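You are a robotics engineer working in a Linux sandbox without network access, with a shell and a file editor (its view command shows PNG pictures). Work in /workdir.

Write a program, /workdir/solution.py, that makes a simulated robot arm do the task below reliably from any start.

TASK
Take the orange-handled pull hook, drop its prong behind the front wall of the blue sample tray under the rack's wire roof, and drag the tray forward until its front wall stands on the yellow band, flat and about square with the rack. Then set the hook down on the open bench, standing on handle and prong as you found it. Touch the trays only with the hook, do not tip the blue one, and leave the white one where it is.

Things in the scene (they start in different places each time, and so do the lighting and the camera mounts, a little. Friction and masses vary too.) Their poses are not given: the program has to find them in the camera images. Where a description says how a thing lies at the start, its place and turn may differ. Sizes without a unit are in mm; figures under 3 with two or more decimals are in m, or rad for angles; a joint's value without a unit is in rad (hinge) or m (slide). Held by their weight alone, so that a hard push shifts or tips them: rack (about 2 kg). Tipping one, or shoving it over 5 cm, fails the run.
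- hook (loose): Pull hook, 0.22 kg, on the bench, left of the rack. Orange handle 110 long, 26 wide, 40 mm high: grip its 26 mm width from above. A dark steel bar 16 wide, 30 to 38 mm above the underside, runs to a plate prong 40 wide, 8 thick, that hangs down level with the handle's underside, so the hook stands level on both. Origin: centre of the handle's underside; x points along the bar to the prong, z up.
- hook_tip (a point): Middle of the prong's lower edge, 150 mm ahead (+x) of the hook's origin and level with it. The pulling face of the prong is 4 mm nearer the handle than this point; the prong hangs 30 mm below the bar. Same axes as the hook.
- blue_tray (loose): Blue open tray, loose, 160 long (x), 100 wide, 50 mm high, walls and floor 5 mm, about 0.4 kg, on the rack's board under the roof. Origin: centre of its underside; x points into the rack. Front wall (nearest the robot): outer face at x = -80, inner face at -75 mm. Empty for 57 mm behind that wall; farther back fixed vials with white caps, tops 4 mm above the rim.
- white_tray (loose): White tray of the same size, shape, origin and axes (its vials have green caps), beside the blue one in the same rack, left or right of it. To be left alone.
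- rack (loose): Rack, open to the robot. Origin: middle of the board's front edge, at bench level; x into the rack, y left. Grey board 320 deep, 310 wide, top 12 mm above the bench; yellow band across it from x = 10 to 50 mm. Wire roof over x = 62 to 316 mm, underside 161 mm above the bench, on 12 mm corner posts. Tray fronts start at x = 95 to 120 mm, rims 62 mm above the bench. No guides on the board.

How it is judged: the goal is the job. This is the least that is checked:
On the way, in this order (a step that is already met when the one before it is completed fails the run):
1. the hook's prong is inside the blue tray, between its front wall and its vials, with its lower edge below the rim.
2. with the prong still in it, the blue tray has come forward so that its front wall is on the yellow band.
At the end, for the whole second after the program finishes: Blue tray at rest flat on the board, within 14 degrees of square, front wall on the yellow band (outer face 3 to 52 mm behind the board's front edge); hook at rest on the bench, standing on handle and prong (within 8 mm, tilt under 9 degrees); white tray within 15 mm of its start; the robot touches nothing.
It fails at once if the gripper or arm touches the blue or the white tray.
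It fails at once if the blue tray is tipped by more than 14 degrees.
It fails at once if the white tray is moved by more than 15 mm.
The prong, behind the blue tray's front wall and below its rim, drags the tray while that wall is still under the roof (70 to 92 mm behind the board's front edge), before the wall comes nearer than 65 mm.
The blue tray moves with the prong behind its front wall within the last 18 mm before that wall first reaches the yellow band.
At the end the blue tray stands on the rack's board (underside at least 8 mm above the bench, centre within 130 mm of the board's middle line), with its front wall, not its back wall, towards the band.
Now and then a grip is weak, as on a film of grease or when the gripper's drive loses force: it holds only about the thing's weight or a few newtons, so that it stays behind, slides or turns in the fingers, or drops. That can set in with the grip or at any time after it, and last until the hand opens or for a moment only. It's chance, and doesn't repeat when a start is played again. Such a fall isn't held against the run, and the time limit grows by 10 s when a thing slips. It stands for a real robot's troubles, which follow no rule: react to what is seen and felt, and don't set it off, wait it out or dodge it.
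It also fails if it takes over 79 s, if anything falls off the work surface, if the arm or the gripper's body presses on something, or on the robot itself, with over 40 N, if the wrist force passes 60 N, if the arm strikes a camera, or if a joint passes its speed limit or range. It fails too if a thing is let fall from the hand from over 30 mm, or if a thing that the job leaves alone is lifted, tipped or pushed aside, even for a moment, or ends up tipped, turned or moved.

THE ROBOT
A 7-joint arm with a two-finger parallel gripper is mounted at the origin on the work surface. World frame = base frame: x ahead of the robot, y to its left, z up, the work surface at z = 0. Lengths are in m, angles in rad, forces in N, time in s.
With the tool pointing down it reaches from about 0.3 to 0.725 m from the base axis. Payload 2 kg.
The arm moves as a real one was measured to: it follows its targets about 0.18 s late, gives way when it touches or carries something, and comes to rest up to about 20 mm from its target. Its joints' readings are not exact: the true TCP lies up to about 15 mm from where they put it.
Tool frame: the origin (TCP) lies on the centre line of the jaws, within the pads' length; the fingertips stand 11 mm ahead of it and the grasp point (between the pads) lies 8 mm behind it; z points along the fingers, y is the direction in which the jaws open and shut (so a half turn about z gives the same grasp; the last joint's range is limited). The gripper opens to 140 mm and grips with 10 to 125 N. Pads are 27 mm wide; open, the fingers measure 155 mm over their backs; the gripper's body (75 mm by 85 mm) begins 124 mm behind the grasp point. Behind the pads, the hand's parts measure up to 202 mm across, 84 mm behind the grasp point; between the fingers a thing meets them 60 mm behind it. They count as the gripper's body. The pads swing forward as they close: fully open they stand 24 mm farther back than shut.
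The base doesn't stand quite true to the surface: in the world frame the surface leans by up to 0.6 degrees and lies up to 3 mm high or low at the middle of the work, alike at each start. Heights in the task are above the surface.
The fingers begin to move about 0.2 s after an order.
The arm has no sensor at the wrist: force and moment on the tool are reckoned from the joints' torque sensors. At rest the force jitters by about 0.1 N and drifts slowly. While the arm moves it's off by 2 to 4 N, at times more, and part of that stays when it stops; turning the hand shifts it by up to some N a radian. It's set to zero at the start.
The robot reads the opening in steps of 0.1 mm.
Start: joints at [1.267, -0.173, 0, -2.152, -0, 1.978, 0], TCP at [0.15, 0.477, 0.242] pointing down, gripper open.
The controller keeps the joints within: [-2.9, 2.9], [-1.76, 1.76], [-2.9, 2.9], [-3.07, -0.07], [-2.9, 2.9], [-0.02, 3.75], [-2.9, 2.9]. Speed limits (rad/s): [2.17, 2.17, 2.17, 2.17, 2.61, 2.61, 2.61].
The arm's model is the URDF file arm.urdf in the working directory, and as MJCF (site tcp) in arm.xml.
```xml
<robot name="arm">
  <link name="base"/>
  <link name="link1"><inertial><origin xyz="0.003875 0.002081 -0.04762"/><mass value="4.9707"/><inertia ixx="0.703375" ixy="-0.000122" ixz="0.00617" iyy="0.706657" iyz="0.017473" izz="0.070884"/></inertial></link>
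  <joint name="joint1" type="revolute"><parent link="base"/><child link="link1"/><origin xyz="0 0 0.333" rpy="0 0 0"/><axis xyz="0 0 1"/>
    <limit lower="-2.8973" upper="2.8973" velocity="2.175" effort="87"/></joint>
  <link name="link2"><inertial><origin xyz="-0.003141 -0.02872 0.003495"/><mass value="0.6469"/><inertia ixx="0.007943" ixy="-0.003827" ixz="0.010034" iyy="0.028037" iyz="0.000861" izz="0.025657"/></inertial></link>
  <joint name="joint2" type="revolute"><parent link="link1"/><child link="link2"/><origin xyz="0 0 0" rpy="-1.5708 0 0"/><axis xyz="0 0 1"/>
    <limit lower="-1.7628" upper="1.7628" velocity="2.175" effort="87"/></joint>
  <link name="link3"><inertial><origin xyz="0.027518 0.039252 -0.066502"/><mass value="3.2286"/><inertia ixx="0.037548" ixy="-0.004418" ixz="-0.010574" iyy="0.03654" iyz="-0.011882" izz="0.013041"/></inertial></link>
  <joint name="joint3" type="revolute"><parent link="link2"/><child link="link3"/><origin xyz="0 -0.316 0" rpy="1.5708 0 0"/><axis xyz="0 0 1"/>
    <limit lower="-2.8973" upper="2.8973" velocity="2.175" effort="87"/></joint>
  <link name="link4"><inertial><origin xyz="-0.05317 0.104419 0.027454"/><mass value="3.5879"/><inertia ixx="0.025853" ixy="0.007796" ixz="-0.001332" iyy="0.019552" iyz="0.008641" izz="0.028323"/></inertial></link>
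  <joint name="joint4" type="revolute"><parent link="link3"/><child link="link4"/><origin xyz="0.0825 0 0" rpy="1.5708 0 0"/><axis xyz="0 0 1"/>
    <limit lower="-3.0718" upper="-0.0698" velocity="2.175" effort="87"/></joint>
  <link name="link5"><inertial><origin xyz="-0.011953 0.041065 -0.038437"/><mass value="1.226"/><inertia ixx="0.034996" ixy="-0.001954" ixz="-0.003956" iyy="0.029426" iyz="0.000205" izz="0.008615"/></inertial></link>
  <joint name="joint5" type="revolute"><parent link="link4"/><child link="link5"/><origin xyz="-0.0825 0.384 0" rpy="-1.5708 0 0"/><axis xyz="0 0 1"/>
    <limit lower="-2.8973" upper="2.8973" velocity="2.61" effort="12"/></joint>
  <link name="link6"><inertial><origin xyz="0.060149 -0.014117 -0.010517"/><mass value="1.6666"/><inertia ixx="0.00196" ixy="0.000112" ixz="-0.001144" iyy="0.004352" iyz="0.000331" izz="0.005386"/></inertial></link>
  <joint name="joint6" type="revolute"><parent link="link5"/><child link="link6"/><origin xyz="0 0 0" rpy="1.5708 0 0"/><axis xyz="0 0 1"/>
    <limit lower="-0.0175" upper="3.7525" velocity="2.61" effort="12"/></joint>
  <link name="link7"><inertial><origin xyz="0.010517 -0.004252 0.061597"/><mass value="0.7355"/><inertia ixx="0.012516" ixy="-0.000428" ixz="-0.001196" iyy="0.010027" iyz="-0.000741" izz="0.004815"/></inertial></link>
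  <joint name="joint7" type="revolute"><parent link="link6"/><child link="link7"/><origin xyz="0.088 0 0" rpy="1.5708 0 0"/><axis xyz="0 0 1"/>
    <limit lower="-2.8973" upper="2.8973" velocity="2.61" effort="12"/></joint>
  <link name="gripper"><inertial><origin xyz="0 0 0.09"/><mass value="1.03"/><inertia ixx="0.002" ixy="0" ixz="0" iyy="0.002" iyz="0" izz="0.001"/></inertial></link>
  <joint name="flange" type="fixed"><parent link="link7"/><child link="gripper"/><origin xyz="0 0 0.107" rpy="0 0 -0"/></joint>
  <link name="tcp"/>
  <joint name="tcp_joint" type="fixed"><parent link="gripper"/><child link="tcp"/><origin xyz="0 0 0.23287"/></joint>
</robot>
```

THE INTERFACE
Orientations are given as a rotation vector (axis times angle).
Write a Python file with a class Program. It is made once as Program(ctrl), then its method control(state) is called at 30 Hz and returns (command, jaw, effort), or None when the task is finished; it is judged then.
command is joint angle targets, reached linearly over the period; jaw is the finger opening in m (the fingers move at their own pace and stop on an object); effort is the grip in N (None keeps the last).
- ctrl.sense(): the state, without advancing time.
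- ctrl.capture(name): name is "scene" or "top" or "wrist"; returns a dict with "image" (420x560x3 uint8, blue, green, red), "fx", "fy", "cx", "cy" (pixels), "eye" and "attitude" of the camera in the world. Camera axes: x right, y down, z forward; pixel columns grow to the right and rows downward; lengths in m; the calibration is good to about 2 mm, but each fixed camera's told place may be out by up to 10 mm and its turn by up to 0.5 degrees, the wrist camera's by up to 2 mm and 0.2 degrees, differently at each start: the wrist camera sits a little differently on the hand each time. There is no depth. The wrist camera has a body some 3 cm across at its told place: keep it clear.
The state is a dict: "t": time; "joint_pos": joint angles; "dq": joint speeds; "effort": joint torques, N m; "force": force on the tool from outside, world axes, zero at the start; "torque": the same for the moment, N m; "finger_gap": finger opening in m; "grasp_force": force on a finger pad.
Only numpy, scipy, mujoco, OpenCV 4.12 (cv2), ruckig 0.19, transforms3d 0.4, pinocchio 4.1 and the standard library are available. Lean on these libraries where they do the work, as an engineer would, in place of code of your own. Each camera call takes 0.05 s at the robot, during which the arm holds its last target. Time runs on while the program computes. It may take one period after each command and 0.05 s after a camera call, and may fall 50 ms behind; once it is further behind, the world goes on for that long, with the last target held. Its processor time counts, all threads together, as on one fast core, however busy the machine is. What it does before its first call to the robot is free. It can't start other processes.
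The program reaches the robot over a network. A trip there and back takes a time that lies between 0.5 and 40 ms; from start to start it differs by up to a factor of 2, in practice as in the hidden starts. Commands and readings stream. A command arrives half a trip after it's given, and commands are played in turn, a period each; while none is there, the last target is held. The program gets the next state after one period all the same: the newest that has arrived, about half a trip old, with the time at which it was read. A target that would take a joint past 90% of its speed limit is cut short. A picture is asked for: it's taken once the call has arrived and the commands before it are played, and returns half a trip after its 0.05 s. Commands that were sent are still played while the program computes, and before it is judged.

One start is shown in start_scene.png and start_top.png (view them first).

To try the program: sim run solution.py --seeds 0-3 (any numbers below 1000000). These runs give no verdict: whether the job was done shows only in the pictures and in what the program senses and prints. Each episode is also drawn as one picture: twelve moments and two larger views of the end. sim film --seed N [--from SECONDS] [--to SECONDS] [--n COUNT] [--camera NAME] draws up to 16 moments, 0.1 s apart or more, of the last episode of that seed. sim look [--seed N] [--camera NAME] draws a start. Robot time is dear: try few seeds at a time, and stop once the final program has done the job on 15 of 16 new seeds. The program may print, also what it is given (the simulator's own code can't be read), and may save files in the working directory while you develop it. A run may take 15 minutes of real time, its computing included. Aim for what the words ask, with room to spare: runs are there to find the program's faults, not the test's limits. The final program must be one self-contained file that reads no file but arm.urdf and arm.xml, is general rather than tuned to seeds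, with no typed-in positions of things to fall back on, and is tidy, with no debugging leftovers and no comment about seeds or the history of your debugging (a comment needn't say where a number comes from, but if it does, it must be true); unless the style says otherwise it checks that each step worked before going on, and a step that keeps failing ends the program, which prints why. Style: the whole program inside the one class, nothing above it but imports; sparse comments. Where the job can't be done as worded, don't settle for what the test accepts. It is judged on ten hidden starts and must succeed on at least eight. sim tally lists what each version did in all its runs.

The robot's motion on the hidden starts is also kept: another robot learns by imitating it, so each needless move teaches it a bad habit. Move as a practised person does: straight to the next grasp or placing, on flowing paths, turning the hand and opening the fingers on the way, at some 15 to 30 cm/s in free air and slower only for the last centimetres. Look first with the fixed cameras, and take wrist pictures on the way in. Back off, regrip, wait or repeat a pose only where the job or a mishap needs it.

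View /workdir/start_scene.png

View /workdir/start_top.png

```bash
cd /workdir; ls -la; cat arm.xml; sim --help; sim run --help; sim look --help; sim film --help; nproc; python --version
```

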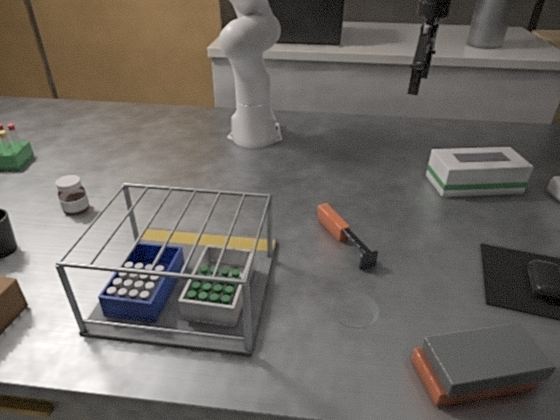

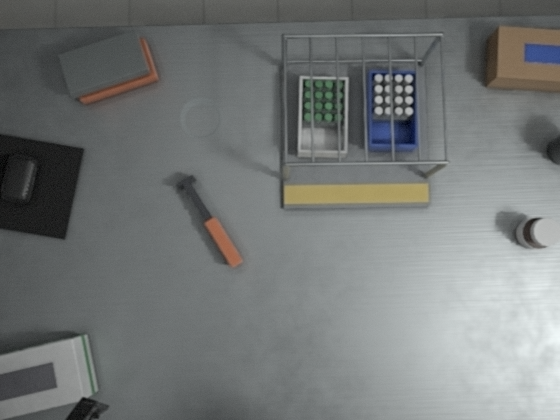

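```text
total 628
drwxr-xr-x  3 agent agent   4096 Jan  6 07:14 .
drwxr-xr-x 23 root  root    4096 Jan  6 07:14 ..
-rw-r--r--  1 agent agent   3564 Jan  1  1970 arm.urdf
-rw-r--r--  1 agent agent   2537 Jan  1  1970 arm.xml
drwxr-xr-x  2 agent agent   4096 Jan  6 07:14 pics
-rw-r--r--  1 agent agent 349571 Jan  1  1970 start_scene.png
-rw-r--r--  1 agent agent 266719 Jan  1  1970 start_top.png
<mujoco model="arm">
  <compiler angle="radian" eulerseq="XYZ"/>
  <worldbody>
    <body name="link1" pos="0 0 0.333" euler="0 0 0">
      <joint name="joint1" axis="0 0 1" range="-2.8973 2.8973" armature="0.187"/>
      <inertial pos="0.003875 0.002081 -0.04762" mass="4.9707" fullinertia="0.703375 0.706657 0.070884 -0.000122 0.00617 0.017473"/>
      <body name="link2" pos="0 0 0" euler="-1.5708 0 0">
        <joint name="joint2" axis="0 0 1" range="-1.7628 1.7628" armature="0.0886"/>
        <inertial pos="-0.003141 -0.02872 0.003495" mass="0.6469" fullinertia="0.007943 0.028037 0.025657 -0.003827 0.010034 0.000861"/>
        <body name="link3" pos="0 -0.316 0" euler="1.5708 0 0">
          <joint name="joint3" axis="0 0 1" range="-2.8973 2.8973" armature="0.0942"/>
          <inertial pos="0.027518 0.039252 -0.066502" mass="3.2286" fullinertia="0.037548 0.03654 0.013041 -0.004418 -0.010574 -0.011882"/>
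          <body name="link4" pos="0.0825 0 0" euler="1.5708 0 0">
            <joint name="joint4" axis="0 0 1" range="-3.0718 -0.0698" armature="0.119"/>
            <inertial pos="-0.05317 0.104419 0.027454" mass="3.5879" fullinertia="0.025853 0.019552 0.028323 0.007796 -0.001332 0.008641"/>
            <body name="link5" pos="-0.0825 0.384 0" euler="-1.5708 0 0">
              <joint name="joint5" axis="0 0 1" range="-2.8973 2.8973" armature="0.0706"/>
              <inertial pos="-0.011953 0.041065 -0.038437" mass="1.226" fullinertia="0.034996 0.029426 0.008615 -0.001954 -0.003956 0.000205"/>
              <body name="link6" pos="0 0 0" euler="1.5708 0 0">
                <joint name="joint6" axis="0 0 1" range="-0.0175 3.7525" armature="0.0382"/>
                <inertial pos="0.060149 -0.014117 -0.010517" mass="1.6666" fullinertia="0.00196 0.004352 0.005386 0.000112 -0.001144 0.000331"/>
                <body name="link7" pos="0.088 0 0" euler="1.5708 0 0">
                  <joint name="joint7" axis="0 0 1" range="-2.8973 2.8973" armature="0.0348"/>
                  <inertial pos="0.010517 -0.004252 0.061597" mass="0.7355" fullinertia="0.012516 0.010027 0.004815 -0.000428 -0.001196 -0.000741"/>
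                  <body name="gripper" pos="0 0 0.107" euler="0 0 -0">
                    <inertial pos="0 0 0.090" mass="1.03" diaginertia="0.002 0.002 0.001"/>
                    <site name="tcp" pos="0 0 0.23287"/>
                  </body>
                </body>
              </body>
            </body>
          </body>
        </body>
      </body>
    </body>
  </worldbody>
</mujoco>usage: sim [-h] {run,look,film,tally} ...

positional arguments:
  {run,look,film,tally}

options:
  -h, --help            show this help message and exit
usage: sim run [-h] [--seeds SEEDS] [--film] program

positional arguments:
  program

options:
  -h, --help     show this help message and exit
  --seeds SEEDS
  --film
usage: sim look [-h] [--seed SEED] [--camera CAMERA]

options:
  -h, --help       show this help message and exit
  --seed SEED
  --camera CAMERA
usage: sim film [-h] [--seed SEED] [--from START] [--to STOP] [--n N]
                [--camera CAMERA]

options:
  -h, --help       show this help message and exit
  --seed SEED
  --from START
  --to STOP
  --n N
  --camera CAMERA
4
Python 3.13.15
```

```bash
cd /workdir; for s in 0 1 2 3 4 5; do sim look --seed $s --camera top; done; sim look --seed 0 --camera wrist; sim look --seed 1; ls -la pics; sim tally
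```

```text
picture: /workdir/pics/look_1.png
picture: /workdir/pics/look_2.png
picture: /workdir/pics/look_3.png
picture: /workdir/pics/look_4.png
picture: /workdir/pics/look_5.png
picture: /workdir/pics/look_6.png
picture: /workdir/pics/look_7.png
picture: /workdir/pics/look_8.png
total 2208
drwxr-xr-x 2 agent agent   4096 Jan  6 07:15 .
drwxr-xr-x 3 agent agent   4096 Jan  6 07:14 ..
-rw-r--r-- 1 agent agent 272946 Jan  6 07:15 look_1.png
-rw-r--r-- 1 agent agent 266906 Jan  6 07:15 look_2.png
-rw-r--r-- 1 agent agent 274401 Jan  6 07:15 look_3.png
-rw-r--r-- 1 agent agent 267278 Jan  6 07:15 look_4.png
-rw-r--r-- 1 agent agent 269023 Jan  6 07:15 look_5.png
-rw-r--r-- 1 agent agent 277690 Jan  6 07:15 look_6.png
-rw-r--r-- 1 agent agent 282710 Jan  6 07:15 look_7.png
-rw-r--r-- 1 agent agent 326219 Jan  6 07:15 look_8.png
no runs yet
```

```bash
cd /workdir; python -c "
import cv2,numpy as np
I=[cv2.imread(f'pics/look_{i}.png') for i in range(1,9)]
print([i.shape for i in I])
I.append(I[0]*0)
cv2.imwrite('/tmp/m.png',np.vstack([np.hstack(I[k:k+3]) for k in (0,3,6)]))"
```

View /tmp/m.png

```text
[(420, 560, 3), (420, 560, 3), (420, 560, 3), (420, 560, 3), (420, 560, 3), (420, 560, 3), (420, 560, 3), (420, 560, 3)]
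```

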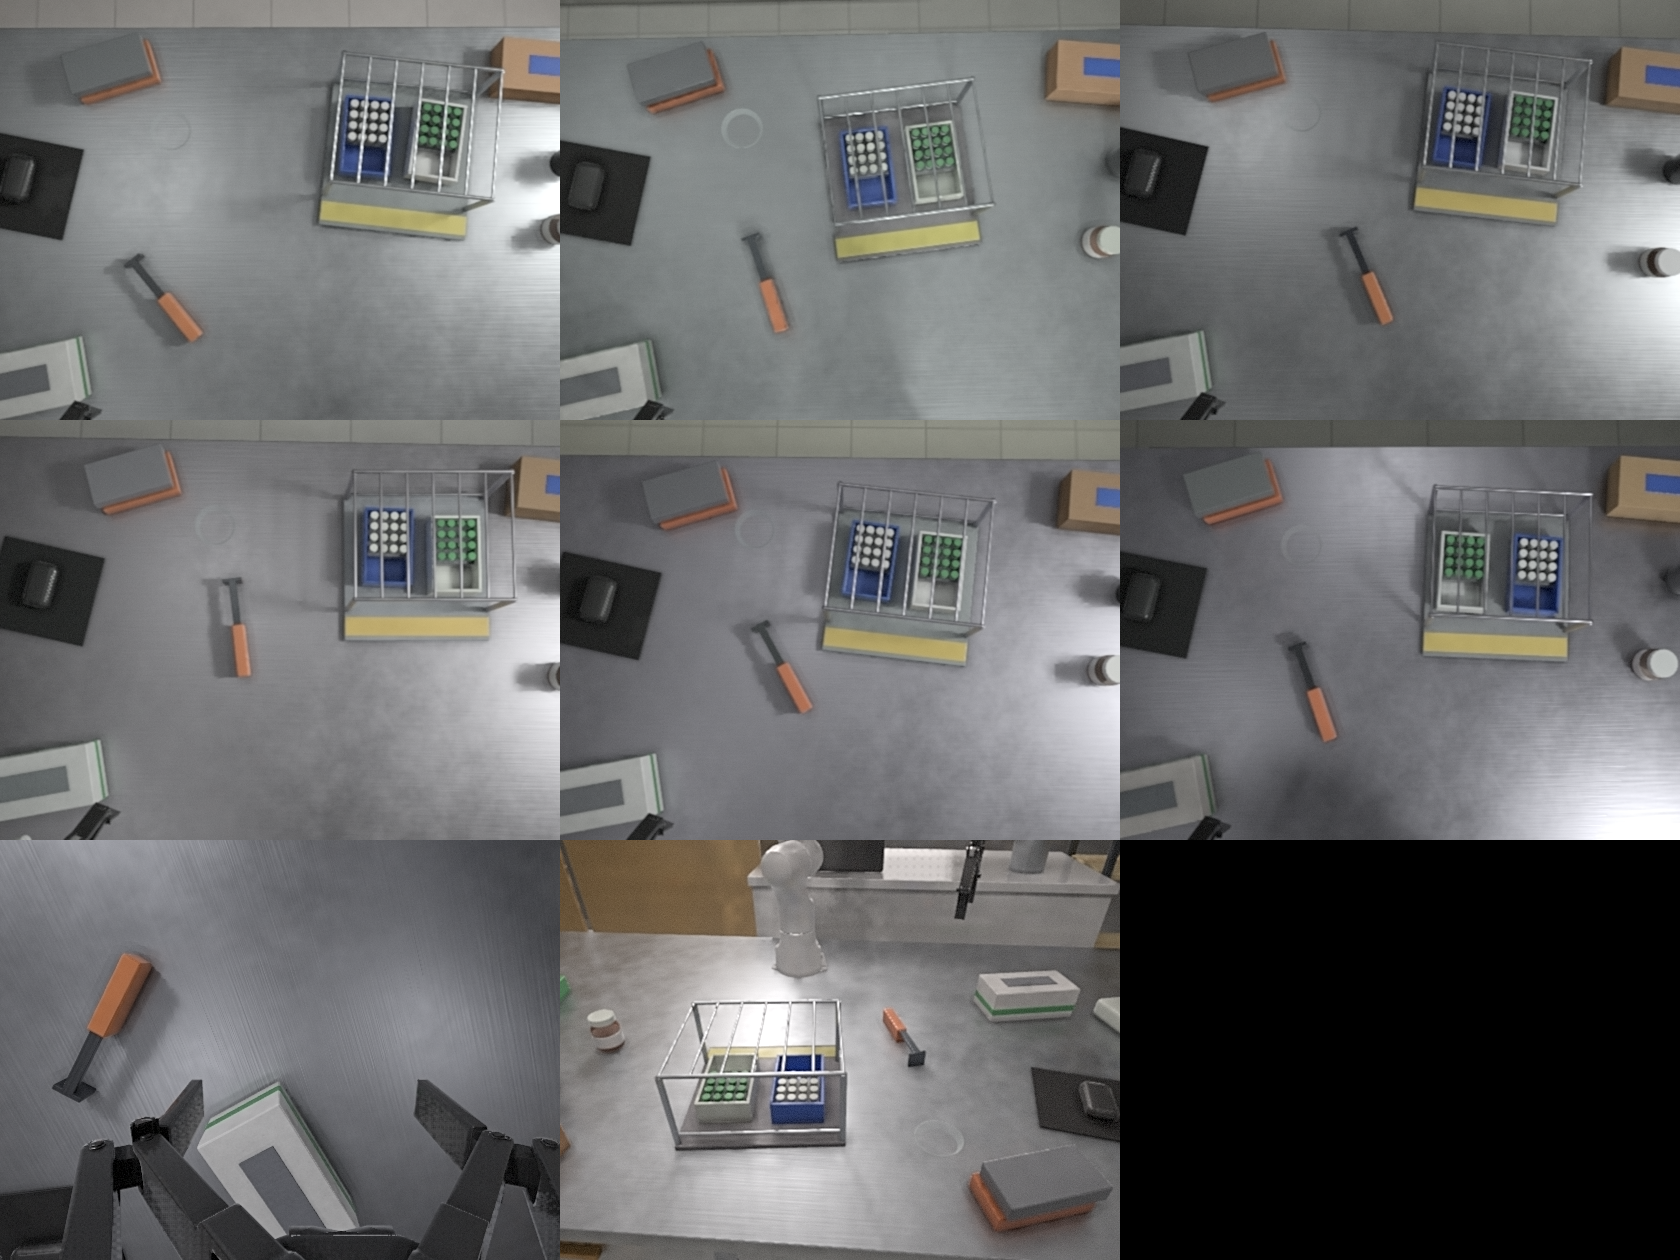

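```bash
cd /workdir; mkdir -p dev log; cat > dev/probe0.py <<'E'
import numpy as np, pickle, time, os
class Program:
    def __init__(s, ctrl):
        s.c=ctrl
    def control(s, st):
        d={n:s.c.capture(n) for n in ('top','scene','wrist')}
        d['st']=st
        print(st, s.c.sense()['t'])
        for n in ('top','scene','wrist'): print(n,{k:v for k,v in d[n].items() if k!='image'})
        pickle.dump(d,open(f'log/start_{time.time_ns()}.pkl','wb'))
        return None
E
time sim run dev/probe0.py --seeds 0-3; ls log
```

```text
seed 0: ran (1.51 s)
  peaks (forces smoothed over 0.04 s; joint_speed as a share of its limit): {'wrist_N': 0.04, 'joint_speed': 0.0}
  printed:
    {'t': 0.0, 'joint_pos': array([ 1.26699562e+00, -1.72016896e-01,  8.29612880e-06, -2.15229015e+00,
           -2.10351357e-07,  1.97820934e+00,  8.30639035e-06]), 'dq': array([-2.41719887e-03, -8.12661419e-04, -1.74306854e-03,  7.15754468e-05,
            1.15294919e-03,  4.24572291e-03,  4.34977270e-04]), 'effort': array([ -0.08153705, -25.70871846,  -0.22231484,  24.08007468,
             0.64508601,   2.59690522,   0.0579333 ]), 'force': array([0., 0., 0.]), 'torque': array([-0.0039634 , -0.00256367, -0.00596158]), 'grasp_force': 0.0, 'finger_gap': 0.140052} 0.2
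    top {'fx': 556.2536708796721, 'fy': 556.2536708796721, 'cx': 283.96216973217435, 'cy': 215.40630235527018, 'eye': array([0.43881679, 0.1494038 , 1.18092505]), 'attitude': array([-2.16250354,  2.18393168, -0.11620576])}
    scene {'fx': 428.73777169333334, 'fy': 428.73777169333334, 'cx': 277.1996019597692, 'cy': 216.74246868517773, 'eye': array([1.31393605, 0.23748909, 0.63079376]), 'attitude': array([-1.58474326, -1.77023058,  0.87724084])}
    wrist {'fx': 322.9076208415522, 'fy': 322.9076208415522, 'cx': 284.6956665514512, 'cy': 208.32916541456117, 'eye': array([0.13920589, 0.39179061, 0.45432898]), 'attitude': array([0.46618298, 3.04450101, 0.38474405])}
seed 1: ran (1.52 s)
  peaks (forces smoothed over 0.04 s; joint_speed as a share of its limit): {'wrist_N': 0.04, 'joint_speed': 0.0}
  printed:
    {'t': 0.0, 'joint_pos': array([ 1.26700089e+00, -1.72012063e-01,  9.42673535e-07, -2.15229540e+00,
            1.27916345e-06,  1.97822328e+00, -2.11577909e-06]), 'dq': array([-0.00205707,  0.00010193,  0.00295549,  0.00220207,  0.00146208,
            0.00237638,  0.00114053]), 'effort': array([ -0.07599884, -25.66750895,  -0.20250393,  24.12913   ,
             0.68179492,   2.61273257,   0.05728807]), 'force': array([0., 0., 0.]), 'torque': array([ 0.00588295, -0.01345991,  0.00398225]), 'grasp_force': 0.0, 'finger_gap': 0.140052} 0.2083
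    top {'fx': 556.2536708796721, 'fy': 556.2536708796721, 'cx': 283.96216973217435, 'cy': 215.40630235527018, 'eye': array([0.41641532, 0.16156773, 1.19881804]), 'attitude': array([-2.14315546,  2.18645895, -0.11911149])}
    scene {'fx': 428.73777169333334, 'fy': 428.73777169333334, 'cx': 277.1996019597692, 'cy': 216.74246868517773, 'eye': array([1.31833818, 0.21705175, 0.58866806]), 'attitude': array([-1.59671921, -1.72010463,  0.87694624])}
    wrist {'fx': 322.9076208415522, 'fy': 322.9076208415522, 'cx': 284.6956665514512, 'cy': 208.32916541456117, 'eye': array([0.13920574, 0.39179068, 0.45432907]), 'attitude': array([0.46618298, 3.04450101, 0.38474405])}
seed 2: ran (1.53 s)
  peaks (forces smoothed over 0.04 s; joint_speed as a share of its limit): {'wrist_N': 0.04, 'joint_speed': 0.0}
  printed:
    {'t': 0.0, 'joint_pos': array([ 1.26700799e+00, -1.72011883e-01,  4.33395611e-06, -2.15229064e+00,
           -4.45756882e-06,  1.97822751e+00,  1.39825866e-06]), 'dq': array([ 0.00158071,  0.00108453,  0.00177237, -0.00172382,  0.00115807,
            0.00111979,  0.00037927]), 'effort': array([-8.22804813e-02, -2.57053346e+01, -2.64094809e-01,  2.40796252e+01,
            6.56375795e-01,  2.59970205e+00,  1.33586913e-02]), 'force': array([0., 0., 0.]), 'torque': array([ 0.0014816 ,  0.0077296 , -0.00420983]), 'grasp_force': 0.0, 'finger_gap': 0.140052} 0.225
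    top {'fx': 556.2536708796721, 'fy': 556.2536708796721, 'cx': 283.96216973217435, 'cy': 215.40630235527018, 'eye': array([0.43137935, 0.17665437, 1.20848469]), 'attitude': array([-2.19698991,  2.16304248, -0.14815841])}
    scene {'fx': 428.73777169333334, 'fy': 428.73777169333334, 'cx': 277.1996019597692, 'cy': 216.74246868517773, 'eye': array([1.33190991, 0.24678587, 0.61250265]), 'attitude': array([-1.59088201, -1.76919007,  0.91075522])}
    wrist {'fx': 322.9076208415522, 'fy': 322.9076208415522, 'cx': 284.6956665514512, 'cy': 208.32916541456117, 'eye': array([0.13920649, 0.3917904 , 0.4543288 ]), 'attitude': array([0.46618299, 3.04450097, 0.38474436])}
seed 3: ran (1.5 s)
  peaks (forces smoothed over 0.04 s; joint_speed as a share of its limit): {'wrist_N': 0.04, 'joint_speed': 0.0}
  printed:
    {'t': 0.0, 'joint_pos': array([ 1.26700287e+00, -1.72012832e-01, -9.32533219e-07, -2.15229124e+00,
            8.37585760e-06,  1.97822050e+00,  3.06093770e-06]), 'dq': array([ 2.95202822e-04,  1.57057465e-03, -1.89489868e-04, -1.15042515e-03,
           -3.50679156e-05, -9.91412318e-04,  5.81100162e-05]), 'effort': array([ -0.04044208, -25.68773673,  -0.24257977,  24.04199047,
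             0.65530442,   2.62362109,   0.06588867]), 'force': array([0., 0., 0.]), 'torque': array([-0.00391536, -0.00544305, -0.00832338]), 'grasp_force': 0.0, 'finger_gap': 0.140052} 0.1917
    top {'fx': 556.2536708796721, 'fy': 556.2536708796721, 'cx': 283.96216973217435, 'cy': 215.40630235527018, 'eye': array([0.44394388, 0.16010553, 1.20859025]), 'attitude': array([-2.20750009,  2.15633826, -0.07898663])}
    scene {'fx': 428.73777169333334, 'fy': 428.73777169333334, 'cx': 277.1996019597692, 'cy': 216.74246868517773, 'eye': array([1.33243988, 0.23225578, 0.61413175]), 'attitude': array([-1.5959612 , -1.76235183,  0.895667  ])}
    wrist {'fx': 322.9076208415522, 'fy': 322.9076208415522, 'cx': 284.6956665514512, 'cy': 208.32916541456117, 'eye': array([0.13920619, 0.39179057, 0.45432915]), 'attitude': array([0.46618243, 3.04450099, 0.3847444 ])}
4 run
start_1799219751809070929.pkl
start_1799219751809222699.pkl
start_1799219751810777060.pkl
start_1799219751831164594.pkl

real	0m3.048s
user	0m0.026s
sys	0m0.004s
```

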